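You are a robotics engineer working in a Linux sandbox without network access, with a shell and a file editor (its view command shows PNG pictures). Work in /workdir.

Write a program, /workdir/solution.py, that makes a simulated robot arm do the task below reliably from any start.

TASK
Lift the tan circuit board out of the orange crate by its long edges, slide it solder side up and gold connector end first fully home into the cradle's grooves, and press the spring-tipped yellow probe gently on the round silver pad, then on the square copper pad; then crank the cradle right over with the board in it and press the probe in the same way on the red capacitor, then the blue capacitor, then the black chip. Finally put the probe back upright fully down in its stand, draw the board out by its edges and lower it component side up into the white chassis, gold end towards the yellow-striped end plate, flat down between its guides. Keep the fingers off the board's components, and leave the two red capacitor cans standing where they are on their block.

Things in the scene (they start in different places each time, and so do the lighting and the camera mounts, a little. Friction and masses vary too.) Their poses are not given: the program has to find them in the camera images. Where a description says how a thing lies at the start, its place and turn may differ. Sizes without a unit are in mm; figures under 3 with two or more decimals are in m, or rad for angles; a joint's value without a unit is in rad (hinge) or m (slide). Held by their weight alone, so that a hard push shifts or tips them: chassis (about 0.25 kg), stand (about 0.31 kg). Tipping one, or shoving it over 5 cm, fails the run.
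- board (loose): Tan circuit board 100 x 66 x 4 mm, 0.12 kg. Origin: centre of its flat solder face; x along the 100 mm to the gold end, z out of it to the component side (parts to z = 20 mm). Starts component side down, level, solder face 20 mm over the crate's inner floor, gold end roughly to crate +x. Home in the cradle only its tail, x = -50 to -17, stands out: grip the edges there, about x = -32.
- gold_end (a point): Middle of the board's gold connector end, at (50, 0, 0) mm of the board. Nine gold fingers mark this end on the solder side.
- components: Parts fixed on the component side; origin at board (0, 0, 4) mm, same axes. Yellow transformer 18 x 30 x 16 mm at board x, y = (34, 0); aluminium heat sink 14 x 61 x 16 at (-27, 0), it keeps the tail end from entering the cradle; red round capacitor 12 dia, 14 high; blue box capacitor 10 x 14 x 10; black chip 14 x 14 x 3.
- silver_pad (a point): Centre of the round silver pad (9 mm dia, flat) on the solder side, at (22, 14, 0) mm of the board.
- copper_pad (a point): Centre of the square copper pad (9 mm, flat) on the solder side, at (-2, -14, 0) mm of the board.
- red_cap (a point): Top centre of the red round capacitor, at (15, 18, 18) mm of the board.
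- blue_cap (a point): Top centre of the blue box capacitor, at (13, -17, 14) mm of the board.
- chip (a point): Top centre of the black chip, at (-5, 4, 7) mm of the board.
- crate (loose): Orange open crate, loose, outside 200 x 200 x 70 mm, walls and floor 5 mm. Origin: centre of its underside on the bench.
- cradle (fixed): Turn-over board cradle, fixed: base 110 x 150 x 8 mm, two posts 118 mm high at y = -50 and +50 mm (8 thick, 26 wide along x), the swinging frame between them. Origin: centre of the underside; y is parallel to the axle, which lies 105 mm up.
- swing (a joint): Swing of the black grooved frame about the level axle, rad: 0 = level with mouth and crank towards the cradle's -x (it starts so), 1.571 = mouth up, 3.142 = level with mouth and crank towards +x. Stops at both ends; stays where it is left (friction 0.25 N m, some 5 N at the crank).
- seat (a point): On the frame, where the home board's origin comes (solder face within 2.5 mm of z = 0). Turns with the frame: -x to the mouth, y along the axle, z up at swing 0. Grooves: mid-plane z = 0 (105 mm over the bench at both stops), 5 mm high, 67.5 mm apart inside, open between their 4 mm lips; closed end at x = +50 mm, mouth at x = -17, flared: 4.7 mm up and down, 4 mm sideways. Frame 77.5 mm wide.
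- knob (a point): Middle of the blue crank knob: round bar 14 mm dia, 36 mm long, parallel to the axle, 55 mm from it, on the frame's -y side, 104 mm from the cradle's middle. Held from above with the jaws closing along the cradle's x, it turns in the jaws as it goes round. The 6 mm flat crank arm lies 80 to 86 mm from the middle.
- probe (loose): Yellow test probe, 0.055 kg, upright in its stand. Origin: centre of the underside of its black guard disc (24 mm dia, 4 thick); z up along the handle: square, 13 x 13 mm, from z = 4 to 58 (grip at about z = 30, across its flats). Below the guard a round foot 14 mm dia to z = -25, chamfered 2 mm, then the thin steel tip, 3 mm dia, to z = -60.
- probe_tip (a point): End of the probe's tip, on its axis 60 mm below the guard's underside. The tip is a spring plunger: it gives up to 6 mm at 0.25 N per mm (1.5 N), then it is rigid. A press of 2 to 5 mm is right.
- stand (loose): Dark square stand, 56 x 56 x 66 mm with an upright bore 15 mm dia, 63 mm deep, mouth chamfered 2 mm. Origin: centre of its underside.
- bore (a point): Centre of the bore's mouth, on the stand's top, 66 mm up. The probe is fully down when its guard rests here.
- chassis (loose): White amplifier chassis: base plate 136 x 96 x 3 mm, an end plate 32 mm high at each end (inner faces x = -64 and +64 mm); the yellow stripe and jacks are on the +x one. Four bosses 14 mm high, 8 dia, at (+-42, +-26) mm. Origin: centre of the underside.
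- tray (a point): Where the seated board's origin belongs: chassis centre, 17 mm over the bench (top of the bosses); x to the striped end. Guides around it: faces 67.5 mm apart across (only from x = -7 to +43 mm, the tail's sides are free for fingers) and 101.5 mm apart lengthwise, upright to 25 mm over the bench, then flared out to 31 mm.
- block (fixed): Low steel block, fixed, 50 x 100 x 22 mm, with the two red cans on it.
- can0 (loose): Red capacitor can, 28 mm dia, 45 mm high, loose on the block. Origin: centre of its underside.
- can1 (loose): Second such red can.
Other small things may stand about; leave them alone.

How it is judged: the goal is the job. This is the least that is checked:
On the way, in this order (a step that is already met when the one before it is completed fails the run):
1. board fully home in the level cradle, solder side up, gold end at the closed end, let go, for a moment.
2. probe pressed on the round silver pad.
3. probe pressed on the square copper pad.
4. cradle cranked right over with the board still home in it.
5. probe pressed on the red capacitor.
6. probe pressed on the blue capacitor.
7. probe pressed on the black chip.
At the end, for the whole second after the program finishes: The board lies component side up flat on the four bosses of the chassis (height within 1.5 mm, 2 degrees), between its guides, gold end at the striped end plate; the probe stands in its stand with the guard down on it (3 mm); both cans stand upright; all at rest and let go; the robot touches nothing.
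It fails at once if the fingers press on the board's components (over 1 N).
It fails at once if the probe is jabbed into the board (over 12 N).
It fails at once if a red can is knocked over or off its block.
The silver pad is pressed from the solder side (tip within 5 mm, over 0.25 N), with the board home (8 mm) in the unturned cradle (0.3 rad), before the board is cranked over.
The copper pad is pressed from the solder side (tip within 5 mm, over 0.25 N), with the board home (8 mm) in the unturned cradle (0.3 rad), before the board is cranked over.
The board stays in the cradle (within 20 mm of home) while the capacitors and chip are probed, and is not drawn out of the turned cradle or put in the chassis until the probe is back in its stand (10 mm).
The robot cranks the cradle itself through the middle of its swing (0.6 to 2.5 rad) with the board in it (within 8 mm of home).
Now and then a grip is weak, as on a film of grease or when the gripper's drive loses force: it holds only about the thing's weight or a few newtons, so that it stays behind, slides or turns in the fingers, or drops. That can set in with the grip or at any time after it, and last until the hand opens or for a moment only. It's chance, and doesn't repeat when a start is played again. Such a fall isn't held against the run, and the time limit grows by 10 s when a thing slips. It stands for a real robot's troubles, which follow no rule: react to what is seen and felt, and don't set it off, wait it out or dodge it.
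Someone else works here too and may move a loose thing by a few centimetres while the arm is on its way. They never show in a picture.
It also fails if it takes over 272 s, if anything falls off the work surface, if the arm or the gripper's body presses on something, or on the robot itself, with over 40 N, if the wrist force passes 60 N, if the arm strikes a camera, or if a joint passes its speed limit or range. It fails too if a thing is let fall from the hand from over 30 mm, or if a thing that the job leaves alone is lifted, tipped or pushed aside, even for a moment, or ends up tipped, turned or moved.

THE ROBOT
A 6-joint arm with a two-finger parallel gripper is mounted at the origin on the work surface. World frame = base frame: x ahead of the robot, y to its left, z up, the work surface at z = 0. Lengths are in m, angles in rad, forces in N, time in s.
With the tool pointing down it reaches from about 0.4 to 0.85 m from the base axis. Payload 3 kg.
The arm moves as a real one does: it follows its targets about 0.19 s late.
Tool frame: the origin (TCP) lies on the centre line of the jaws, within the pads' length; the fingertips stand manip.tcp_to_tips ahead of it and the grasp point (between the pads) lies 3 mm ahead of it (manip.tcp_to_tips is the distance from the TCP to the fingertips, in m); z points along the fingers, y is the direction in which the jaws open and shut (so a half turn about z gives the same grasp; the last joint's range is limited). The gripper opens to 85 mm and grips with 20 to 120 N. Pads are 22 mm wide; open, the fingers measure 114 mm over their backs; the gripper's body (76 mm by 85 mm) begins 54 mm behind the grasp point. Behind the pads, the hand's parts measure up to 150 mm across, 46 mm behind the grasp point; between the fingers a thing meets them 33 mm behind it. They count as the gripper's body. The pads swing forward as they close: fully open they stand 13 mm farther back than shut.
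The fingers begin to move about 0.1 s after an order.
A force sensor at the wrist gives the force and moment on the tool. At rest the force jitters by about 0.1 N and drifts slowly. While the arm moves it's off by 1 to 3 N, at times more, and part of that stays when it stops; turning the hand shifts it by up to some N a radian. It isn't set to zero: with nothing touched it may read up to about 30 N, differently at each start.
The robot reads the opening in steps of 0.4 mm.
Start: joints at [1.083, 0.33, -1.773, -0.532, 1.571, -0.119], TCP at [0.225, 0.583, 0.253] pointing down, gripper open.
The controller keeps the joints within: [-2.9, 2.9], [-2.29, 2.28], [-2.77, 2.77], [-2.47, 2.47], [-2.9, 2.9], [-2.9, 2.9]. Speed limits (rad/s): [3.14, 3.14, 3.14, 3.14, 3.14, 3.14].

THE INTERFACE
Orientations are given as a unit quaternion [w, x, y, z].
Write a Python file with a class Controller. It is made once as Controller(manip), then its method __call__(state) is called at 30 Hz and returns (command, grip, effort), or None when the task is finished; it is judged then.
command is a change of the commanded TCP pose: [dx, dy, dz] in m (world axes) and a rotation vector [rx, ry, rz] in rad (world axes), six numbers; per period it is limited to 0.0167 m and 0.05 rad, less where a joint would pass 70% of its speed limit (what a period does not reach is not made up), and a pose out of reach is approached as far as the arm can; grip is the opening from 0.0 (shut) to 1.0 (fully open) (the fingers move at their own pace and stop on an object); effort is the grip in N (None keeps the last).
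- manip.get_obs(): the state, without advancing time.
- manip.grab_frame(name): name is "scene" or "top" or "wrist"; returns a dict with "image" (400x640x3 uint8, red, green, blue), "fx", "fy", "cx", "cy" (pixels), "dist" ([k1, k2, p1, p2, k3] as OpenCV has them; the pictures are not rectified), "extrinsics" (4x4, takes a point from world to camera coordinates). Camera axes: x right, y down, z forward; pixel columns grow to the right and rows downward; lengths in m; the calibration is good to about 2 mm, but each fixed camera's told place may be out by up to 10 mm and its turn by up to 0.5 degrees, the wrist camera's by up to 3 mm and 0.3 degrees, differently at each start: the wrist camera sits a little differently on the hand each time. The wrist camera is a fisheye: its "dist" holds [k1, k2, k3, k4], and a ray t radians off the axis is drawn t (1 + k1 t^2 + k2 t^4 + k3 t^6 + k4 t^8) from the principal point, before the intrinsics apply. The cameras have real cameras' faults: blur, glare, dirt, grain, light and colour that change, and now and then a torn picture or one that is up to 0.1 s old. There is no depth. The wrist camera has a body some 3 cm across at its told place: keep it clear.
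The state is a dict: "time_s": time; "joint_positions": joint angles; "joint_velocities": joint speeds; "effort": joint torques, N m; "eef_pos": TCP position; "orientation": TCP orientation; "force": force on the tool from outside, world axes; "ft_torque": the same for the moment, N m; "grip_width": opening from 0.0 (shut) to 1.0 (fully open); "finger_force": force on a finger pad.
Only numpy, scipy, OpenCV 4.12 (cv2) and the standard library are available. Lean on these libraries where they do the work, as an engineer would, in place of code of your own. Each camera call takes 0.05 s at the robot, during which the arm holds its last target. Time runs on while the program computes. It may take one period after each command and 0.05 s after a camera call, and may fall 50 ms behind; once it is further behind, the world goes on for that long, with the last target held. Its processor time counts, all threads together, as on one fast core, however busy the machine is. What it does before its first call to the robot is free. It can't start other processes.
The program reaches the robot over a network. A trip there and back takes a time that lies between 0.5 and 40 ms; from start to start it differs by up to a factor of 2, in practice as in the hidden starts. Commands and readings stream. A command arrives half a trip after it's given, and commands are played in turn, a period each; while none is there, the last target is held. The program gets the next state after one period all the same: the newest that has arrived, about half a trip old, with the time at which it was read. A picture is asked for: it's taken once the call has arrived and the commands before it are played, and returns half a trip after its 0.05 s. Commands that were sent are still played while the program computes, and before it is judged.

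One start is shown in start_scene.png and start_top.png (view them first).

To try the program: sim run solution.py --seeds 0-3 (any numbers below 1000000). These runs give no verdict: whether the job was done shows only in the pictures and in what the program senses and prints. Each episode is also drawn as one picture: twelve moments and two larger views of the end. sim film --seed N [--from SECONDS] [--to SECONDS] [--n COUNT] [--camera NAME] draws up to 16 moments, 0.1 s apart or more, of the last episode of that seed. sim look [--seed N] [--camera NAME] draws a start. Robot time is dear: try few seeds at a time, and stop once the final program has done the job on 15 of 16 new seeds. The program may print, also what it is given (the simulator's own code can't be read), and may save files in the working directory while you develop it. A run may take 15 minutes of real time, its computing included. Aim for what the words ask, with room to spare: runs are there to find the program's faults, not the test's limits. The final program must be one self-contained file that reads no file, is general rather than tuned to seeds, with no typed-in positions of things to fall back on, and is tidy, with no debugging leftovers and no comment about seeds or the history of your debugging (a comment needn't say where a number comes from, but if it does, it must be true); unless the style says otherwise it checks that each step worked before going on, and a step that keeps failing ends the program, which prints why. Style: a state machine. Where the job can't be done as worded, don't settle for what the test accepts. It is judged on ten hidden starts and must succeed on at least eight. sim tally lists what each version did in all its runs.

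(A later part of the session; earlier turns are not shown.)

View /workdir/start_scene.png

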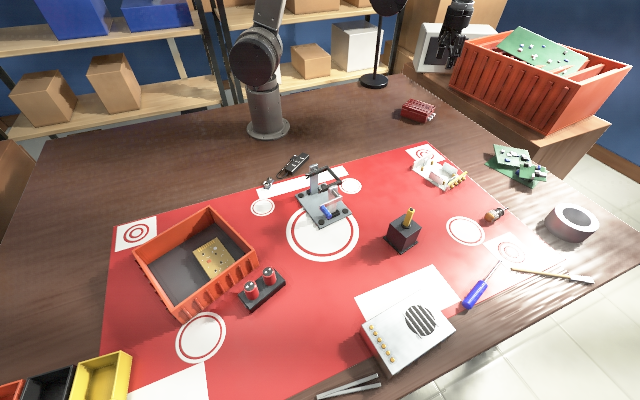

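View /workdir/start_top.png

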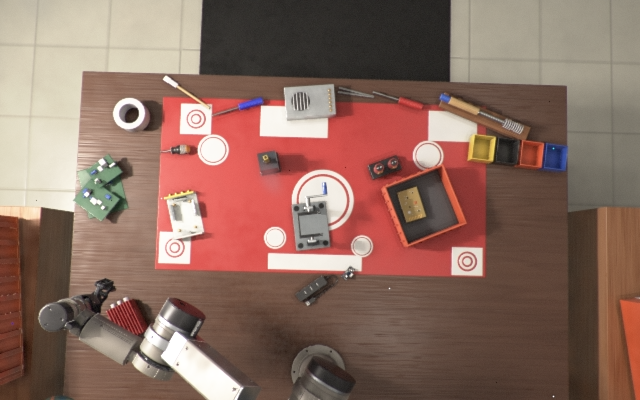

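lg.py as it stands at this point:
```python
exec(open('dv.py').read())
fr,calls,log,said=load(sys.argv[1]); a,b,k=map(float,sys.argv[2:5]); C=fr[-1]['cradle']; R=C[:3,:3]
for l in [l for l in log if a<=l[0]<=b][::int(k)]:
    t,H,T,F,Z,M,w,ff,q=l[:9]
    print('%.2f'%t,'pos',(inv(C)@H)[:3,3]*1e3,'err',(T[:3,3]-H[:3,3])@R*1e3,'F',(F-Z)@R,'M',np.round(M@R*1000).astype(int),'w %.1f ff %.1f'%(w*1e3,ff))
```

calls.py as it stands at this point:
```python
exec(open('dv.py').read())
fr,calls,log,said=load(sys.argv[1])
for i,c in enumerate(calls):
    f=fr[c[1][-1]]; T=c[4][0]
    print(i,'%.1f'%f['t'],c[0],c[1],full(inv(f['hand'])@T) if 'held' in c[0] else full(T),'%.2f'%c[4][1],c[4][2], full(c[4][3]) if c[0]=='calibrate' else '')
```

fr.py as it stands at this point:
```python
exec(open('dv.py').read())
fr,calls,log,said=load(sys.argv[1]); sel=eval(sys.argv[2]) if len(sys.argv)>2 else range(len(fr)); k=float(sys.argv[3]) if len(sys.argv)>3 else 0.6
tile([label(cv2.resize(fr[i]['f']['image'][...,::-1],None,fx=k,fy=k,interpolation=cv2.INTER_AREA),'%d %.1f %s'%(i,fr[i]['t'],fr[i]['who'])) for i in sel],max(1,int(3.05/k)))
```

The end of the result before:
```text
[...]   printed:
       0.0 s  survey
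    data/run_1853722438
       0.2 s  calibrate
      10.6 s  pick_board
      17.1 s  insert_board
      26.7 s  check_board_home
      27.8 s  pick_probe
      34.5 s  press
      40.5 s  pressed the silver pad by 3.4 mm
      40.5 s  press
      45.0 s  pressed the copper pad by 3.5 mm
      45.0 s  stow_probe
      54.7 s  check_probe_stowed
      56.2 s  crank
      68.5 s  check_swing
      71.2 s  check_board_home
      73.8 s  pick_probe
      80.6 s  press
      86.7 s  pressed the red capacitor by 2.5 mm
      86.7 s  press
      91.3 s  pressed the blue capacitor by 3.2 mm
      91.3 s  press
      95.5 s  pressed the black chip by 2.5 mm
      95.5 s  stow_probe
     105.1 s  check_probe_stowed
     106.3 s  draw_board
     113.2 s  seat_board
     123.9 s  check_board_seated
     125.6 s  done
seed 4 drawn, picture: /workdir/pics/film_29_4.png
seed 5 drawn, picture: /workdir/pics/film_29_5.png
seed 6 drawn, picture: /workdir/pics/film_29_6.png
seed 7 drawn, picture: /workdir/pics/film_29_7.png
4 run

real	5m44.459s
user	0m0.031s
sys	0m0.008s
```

```bash
cd /workdir; python3 lg.py 1853809569 17.3 19 2; python3 calls.py 1853809569; python3 lg.py 1854406050 27.3 29.3 2; python3 lg.py 1854406050 41.5 43.3 3; python3 calls.py 1854406050 | awk '$2<52' | grep -v "find_board \[1[0-2]" | tail -40; python3 fr.py 1853809569 'range(4,6)' 1; cp m.png m2.png; python3 fr.py 1854406050 'range(4,19)'
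```

View /workdir/m2.png

View /workdir/m.png

View /workdir/pics/film_29_4.png

```text
17.30 pos [-332.24   85.55   83.6 ] err [ 0.69  0.28 -3.36] F [ 1.56 -0.24 -0.19] M [ 435 -439 -467] w 74.2 ff 0.0
17.37 pos [-331.94   85.63   82.48] err [ 0.39  0.2  -2.25] F [ 1.65 -0.3  -0.15] M [ 431 -427 -448] w 74.2 ff 0.0
17.43 pos [-331.84   85.78   81.78] err [ 0.3   0.05 -1.55] F [ 1.83 -0.86 -0.38] M [ 441 -454 -455] w 74.2 ff 0.0
17.50 pos [-331.75   85.88   81.35] err [ 0.21 -0.05 -1.11] F [ 2.03 -1.22 -0.12] M [ 429 -426 -450] w 74.2 ff 0.0
17.57 pos [-331.68   85.96   81.05] err [ 0.14 -0.13 -0.82] F [ 1.71 -1.19 -0.27] M [ 416 -438 -458] w 74.2 ff 0.0
17.63 pos [-331.63   86.01   80.86] err [ 0.09 -0.18 -0.62] F [ 1.56 -0.68 -0.26] M [ 426 -431 -466] w 74.2 ff 0.0
17.70 pos [-331.6    86.04   80.74] err [ 0.06 -0.21 -0.68] F [ 0.08 -0.01 -0.09] M [ 412 -445 -463] w 74.2 ff 0.0
17.93 pos [-331.54   86.12   80.53] err [ 0.01 -0.28 -1.79] F [-0.18  0.02  0.09] M [ 419 -436 -480] w 74.2 ff 0.0
18.00 pos [-331.53   86.11   80.42] err [ 0.03 -0.27 -4.13] F [-0.14  0.2   0.22] M [ 423 -434 -464] w 74.2 ff 0.0
18.07 pos [-331.53   86.1    79.85] err [ 0.06 -0.24 -6.95] F [-0.03  0.05  0.81] M [ 414 -438 -476] w 74.2 ff 0.0
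18.13 pos [-331.53   86.09   78.5 ] err [ 0.11 -0.22 -9.73] F [-0.32 -0.48  0.46] M [ 424 -444 -465] w 74.2 ff 0.0
18.20 pos [-331.54   86.08   76.26] err [  0.16  -0.19 -12.15] F [-0.67 -0.14  0.71] M [ 426 -450 -464] w 74.2 ff 0.0
18.27 pos [-331.56   86.01   73.2 ] err [  0.24  -0.1  -14.1 ] F [-0.66 -0.33  0.05] M [ 413 -437 -466] w 74.2 ff 0.0
18.33 pos [-331.58   86.     69.38] err [  0.3   -0.07 -15.44] F [-1.03  0.49 -0.04] M [ 408 -431 -475] w 74.2 ff 0.0
18.40 pos [-331.51   86.14   64.95] err [  0.28  -0.19 -16.12] F [-0.35 -0.91  1.07] M [ 428 -450 -461] w 74.2 ff 0.0
0 10.7 calibrate [1, 2, 3] (547.5 61.0 0.0 r [ 0.  0. 73.]) 0.94 504 (0.5 0.4 -2.8 r [ 0.08  0.14 -0.13])
1 12.8 find_board [4] (402.9 -215.0 25.0 r [180.     0.    24.79]) 1.00 99 
2 12.8 find_board [4] (402.9 -215.0 25.0 r [180.     0.    24.81]) 1.00 127 
3 12.8 find_crate [4] (429.4 -238.4 0.0 r [ 0.    0.   27.23]) 1.00 116 
4 17.7 find_board [5] (402.9 -214.4 25.0 r [180.     0.    24.81]) 1.00 157 
5 17.7 find_board [5] (402.9 -214.4 25.0 r [180.     0.    24.81]) 1.00 157 
6 17.7 find_board [5] (402.9 -214.4 25.0 r [180.    0.   24.8]) 0.94 181 
27.32 pos [409.3   42.72  69.24] err [  0.4    0.43 -15.3 ] F [0.81 0.26 0.53] M [-206 1148 -296] w 74.2 ff 0.0
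27.38 pos [409.43  42.88  64.81] err [  0.35   0.34 -15.98] F [ 0.33  0.28 -0.73] M [-183 1148 -289] w 74.2 ff 0.0
27.45 pos [409.77  43.29  59.93] err [  0.08  -0.01 -15.96] F [-0.07 -0.65  0.03] M [-195 1151 -292] w 74.2 ff 0.0
27.52 pos [409.91  43.7   54.79] err [  0.01  -0.35 -15.24] F [-0.57  0.92  0.07] M [-150 1161 -282] w 74.2 ff 0.0
27.58 pos [410.21  43.4   50.18] err [ -0.24  -0.   -14.41] F [-0.61  0.3   0.72] M [-208 1136 -284] w 74.2 ff 0.0
27.65 pos [410.35  43.29  45.62] err [ -0.33   0.16 -12.79] F [-0.78  0.27  0.96] M [-199 1144 -294] w 74.2 ff 0.0
27.72 pos [410.37  43.35  41.27] err [ -0.33   0.12 -10.35] F [-0.54  0.58  0.15] M [-191 1124 -293] w 74.2 ff 0.0
27.78 pos [410.34  43.42  37.49] err [-0.29  0.06 -7.26] F [-0.51  0.83 -0.58] M [-188 1128 -292] w 74.2 ff 0.0
27.85 pos [410.32  43.48  34.53] err [-0.26 -0.   -4.3 ] F [-0.53  0.3  -0.76] M [-207 1129 -299] w 74.2 ff 0.0
27.92 pos [410.29  43.56  32.52] err [-0.23 -0.08 -2.28] F [ 0.4  -0.11 -0.45] M [-191 1139 -293] w 74.2 ff 0.0
27.98 pos [410.27  43.57  31.44] err [-0.21 -0.09 -1.2 ] F [ 0.11 -0.13  0.3 ] M [-191 1116 -289] w 74.2 ff 0.0
28.05 pos [410.28  43.57  30.93] err [-0.22 -0.09 -0.7 ] F [-0.02  0.4   0.48] M [-190 1138 -286] w 74.2 ff 0.0
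28.12 pos [410.28  43.57  30.69] err [-0.22 -0.1  -0.46] F [-0.08  0.27  0.1 ] M [-194 1134 -294] w 74.2 ff 0.0
28.18 pos [410.27  43.58  30.58] err [-0.22 -0.1  -0.35] F [ 0.04 -0.1  -0.2 ] M [-184 1134 -299] w 74.2 ff 0.0
28.25 pos [410.26  43.59  30.53] err [-0.21 -0.11 -0.29] F [ 0.03 -0.16 -0.22] M [-195 1129 -303] w 74.2 ff 0.0
28.32 pos [410.27  43.6   30.5 ] err [-0.22 -0.12 -0.27] F [-0.08 -0.23 -0.44] M [-191 1129 -296] w 71.6 ff 0.0
28.38 pos [410.43  43.23  30.88] err [-0.37  0.25 -0.64] F [-0.98  0.55 10.12] M [ 110 1287 -302] w 64.3 ff 47.6
28.45 pos [410.48  43.09  31.  ] err [-0.43  0.39 -0.77] F [0.08 0.28 6.49] M [-106 1222 -311] w 63.9 ff 48.0
28.52 pos [410.48  43.09  31.  ] err [-0.42  0.39 -0.77] F [-0.03  0.46  6.49] M [ -95 1241 -285] w 63.9 ff 48.0
28.58 pos [410.48  43.13  30.96] err [-0.42  0.35  1.17] F [0.11 0.25 0.13] M [-146 1086 -294] w 63.9 ff 49.1
28.65 pos [410.46  43.13  30.96] err [-0.41  0.35  5.53] F [-0.06  0.31 -0.8 ] M [-174 1134 -305] w 65.0 ff 15.5
28.72 pos [410.46  43.12  31.08] err [-0.41  0.36 10.27] F [-0.57  0.48 -1.58] M [-159 1181 -298] w 65.4 ff 3.7
28.78 pos [410.35  43.38  32.86] err [-0.29  0.09 11.86] F [ 0.03  1.28 -0.62] M [-207 1097 -306] w 65.8 ff 2.9
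28.85 pos [410.03  44.09  35.94] err [ 0.03 -0.62  9.3 ] F [ 0.45 -0.36 -0.78] M [-201 1096 -285] w 65.8 ff 2.7
28.92 pos [409.96  44.23  39.71] err [ 0.1  -0.75  5.53] F [-0.59  0.01 -0.38] M [-188 1104 -290] w 65.8 ff 1.5
28.98 pos [409.99  44.14  42.55] err [ 0.06 -0.66  2.69] F [-0.53 -0.07 -0.63] M [-184 1141 -300] w 61.0 ff 0.0
29.05 pos [410.11  43.89  44.35] err [-0.09  0.21 -0.89] F [-0.3  -0.19  6.05] M [-182 1387 -290] w 51.1 ff 3.5
29.12 pos [410.24  43.59  45.24] err [-0.22  0.52 -1.79] F [-0.05 -0.54 14.44] M [-261 1432 -290] w 45.3 ff 7.7
29.18 pos [410.24  43.68  45.15] err [-0.22  0.43 -1.7 ] F [-0.2  -0.11  0.53] M [-215 1131 -292] w 52.2 ff 0.0
29.25 pos [410.23  43.69  45.13] err [-0.21  0.41 -1.67] F [-0.03 -0.22 -0.24] M [-194 1125 -297] w 62.1 ff 0.0
41.52 pos [408.78  42.75  40.18] err [-0.13  0.2  -9.07] F [-0.69 -0.3   0.03] M [-185 1106 -288] w 74.2 ff 0.0
41.62 pos [408.79  42.93  35.3 ] err [-0.14  0.02 -4.36] F [-0.2   0.63  0.02] M [-178 1115 -279] w 74.2 ff 0.0
41.73 pos [408.76  43.02  32.59] err [-0.11 -0.07 -1.65] F [0.08 0.08 0.07] M [-181 1123 -277] w 74.2 ff 0.0
41.83 pos [408.75  43.02  31.62] err [-0.1  -0.07 -0.68] F [ 0.1  -0.    0.04] M [-189 1130 -300] w 74.2 ff 0.0
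41.92 pos [408.76  43.04  31.31] err [-0.11 -0.08 -0.37] F [ 0.08 -0.04  0.05] M [-178 1131 -283] w 74.2 ff 0.0
42.02 pos [408.63  42.99  31.21] err [ 0.02 -0.04 -0.27] F [-0.25  0.06 -0.13] M [-194 1118 -288] w 74.2 ff 0.0
42.12 pos [408.54  42.96  31.17] err [ 0.11 -0.01 -0.24] F [-0.05  0.01 -0.14] M [-189 1117 -300] w 67.2 ff 0.0
42.23 pos [408.77  42.42  31.71] err [-0.12  0.53 -0.77] F [0.07 0.64 6.56] M [ -78 1141 -291] w 63.9 ff 48.1
42.33 pos [408.78  42.43  31.71] err [-0.13  0.52 -0.26] F [0.01 0.68 6.56] M [ -62 1158 -296] w 63.9 ff 48.1
42.42 pos [408.77  42.43  31.71] err [-0.12  0.52  5.49] F [-0.11  0.62  6.5 ] M [ -64 1160 -295] w 63.9 ff 48.1
42.52 pos [408.81  42.35  32.46] err [-0.16  0.6  11.59] F [-0.23  0.67 -1.56] M [-172 1126 -306] w 63.9 ff 49.4
42.62 pos [408.57  42.85  36.8 ] err [0.08 0.1  9.13] F [ 0.49  0.31 -1.09] M [-150 1103 -310] w 65.4 ff 12.3
42.73 pos [408.42  43.19  42.03] err [ 0.23 -0.24  3.91] F [ 0.22 -0.4  -1.14] M [-219 1101 -287] w 63.9 ff 49.5
42.83 pos [408.4   43.25  44.75] err [ 0.25 -0.3   1.18] F [-0.15  0.41 -1.25] M [-214 1104 -283] w 63.9 ff 49.6
42.92 pos [408.38  43.26  45.67] err [ 0.27 -0.31  0.27] F [-0.1  -0.23 -1.32] M [-217 1112 -286] w 63.9 ff 49.6
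43.02 pos [408.4   43.23  45.96] err [ 0.25 -0.28 -0.02] F [ 0.04 -0.23 -1.52] M [-202 1107 -305] w 63.9 ff 49.6
43.12 pos [408.4   43.22  46.02] err [ 0.43 -0.25  0.48] F [-0.11  0.08 -1.54] M [-219 1106 -276] w 63.9 ff 49.6
43.29 pos [408.4   43.23  46.01] err [ 1.43 -0.12  3.53] F [-0.1   0.01 -1.52] M [-226 1112 -285] w 63.9 ff 49.6
0 11.1 calibrate [1, 2, 3] (557.2 -111.6 0.0 r [ 0.    0.   87.82]) 0.94 511 (0.4 -2.6 -0.0 r [0.1  0.15 0.19])
1 13.8 find_board [4] (491.8 301.2 25.0 r [180.     0.    10.89]) 1.00 98 
2 13.8 find_board [4] (491.8 301.2 25.0 r [-180.      0.   -169.09]) 1.00 126 
3 13.8 find_crate [4] (506.6 301.5 0.0 r [ 0.    0.   10.29]) 0.97 92 
4 15.6 find_board [5] (491.3 301.4 25.0 r [180.     0.    10.89]) 1.00 143 
5 15.6 find_board [5] (491.3 301.4 25.0 r [-180.      0.   -169.11]) 1.00 143 
6 15.6 find_board [5] (491.3 301.4 25.0 r [-180.      0.   -169.11]) 1.00 176 
7 18.2 board_slip [6] (490.9 301.2 39.4 r [-179.84    0.58 -169.05]) 1.00 128 
8 18.2 board_slip [6] (490.9 301.2 39.4 r [-179.84    0.58 -169.05]) 1.00 128 
9 25.1 find_board [7] (497.0 301.4 25.0 r [180.     0.   175.85]) 1.00 97 
10 25.1 find_board [7] (497.0 301.4 25.0 r [180.     0.   175.83]) 0.98 123 
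11 25.1 find_crate [7] (506.5 301.1 0.0 r [ 0.    0.   10.33]) 0.96 116 
12 26.7 find_board [8] (496.4 302.2 25.0 r [180.     0.   175.83]) 1.00 153 
13 26.7 find_board [8] (496.4 302.2 25.0 r [180.     0.   175.83]) 1.00 153 
14 26.7 find_board [8] (496.4 302.2 25.0 r [180.     0.   175.82]) 0.99 187 
26 35.4 find_crate [10] (506.7 301.6 0.0 r [ 0.   0.  10.3]) 0.95 107 
34 43.1 board_slip [12] (496.5 301.4 33.7 r [-179.71    6.06  174.94]) 1.00 200 
35 43.1 board_slip [12] (496.5 301.4 33.7 r [-179.72    6.04  174.94]) 1.00 200 
36 46.7 find_board [13] (499.4 301.6 25.0 r [180.     0.   175.01]) 1.00 96 
37 46.7 find_board [13] (499.4 301.6 25.0 r [180.   0. 175.]) 0.98 122 
38 46.7 find_crate [13] (506.6 301.1 0.0 r [ 0.    0.   10.33]) 0.95 115 
39 48.4 find_board [14] (498.7 302.4 25.0 r [180.     0.   174.99]) 1.00 153 
40 48.4 find_board [14] (498.7 302.4 25.0 r [180.     0.   174.99]) 1.00 153 
41 48.4 find_board [14] (498.7 302.4 25.0 r [180.     0.   174.98]) 0.99 187 
42 50.9 board_slip [15] (497.9 302.8 39.6 r [-179.8     0.58  174.96]) 0.99 202 
43 50.9 board_slip [15] (497.9 302.8 39.6 r [-179.8     0.58  174.96]) 0.99 202 
<sys>:0: UserWarning: Gimbal lock detected. Setting third angle to zero since it is not possible to uniquely determine all angles.
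```

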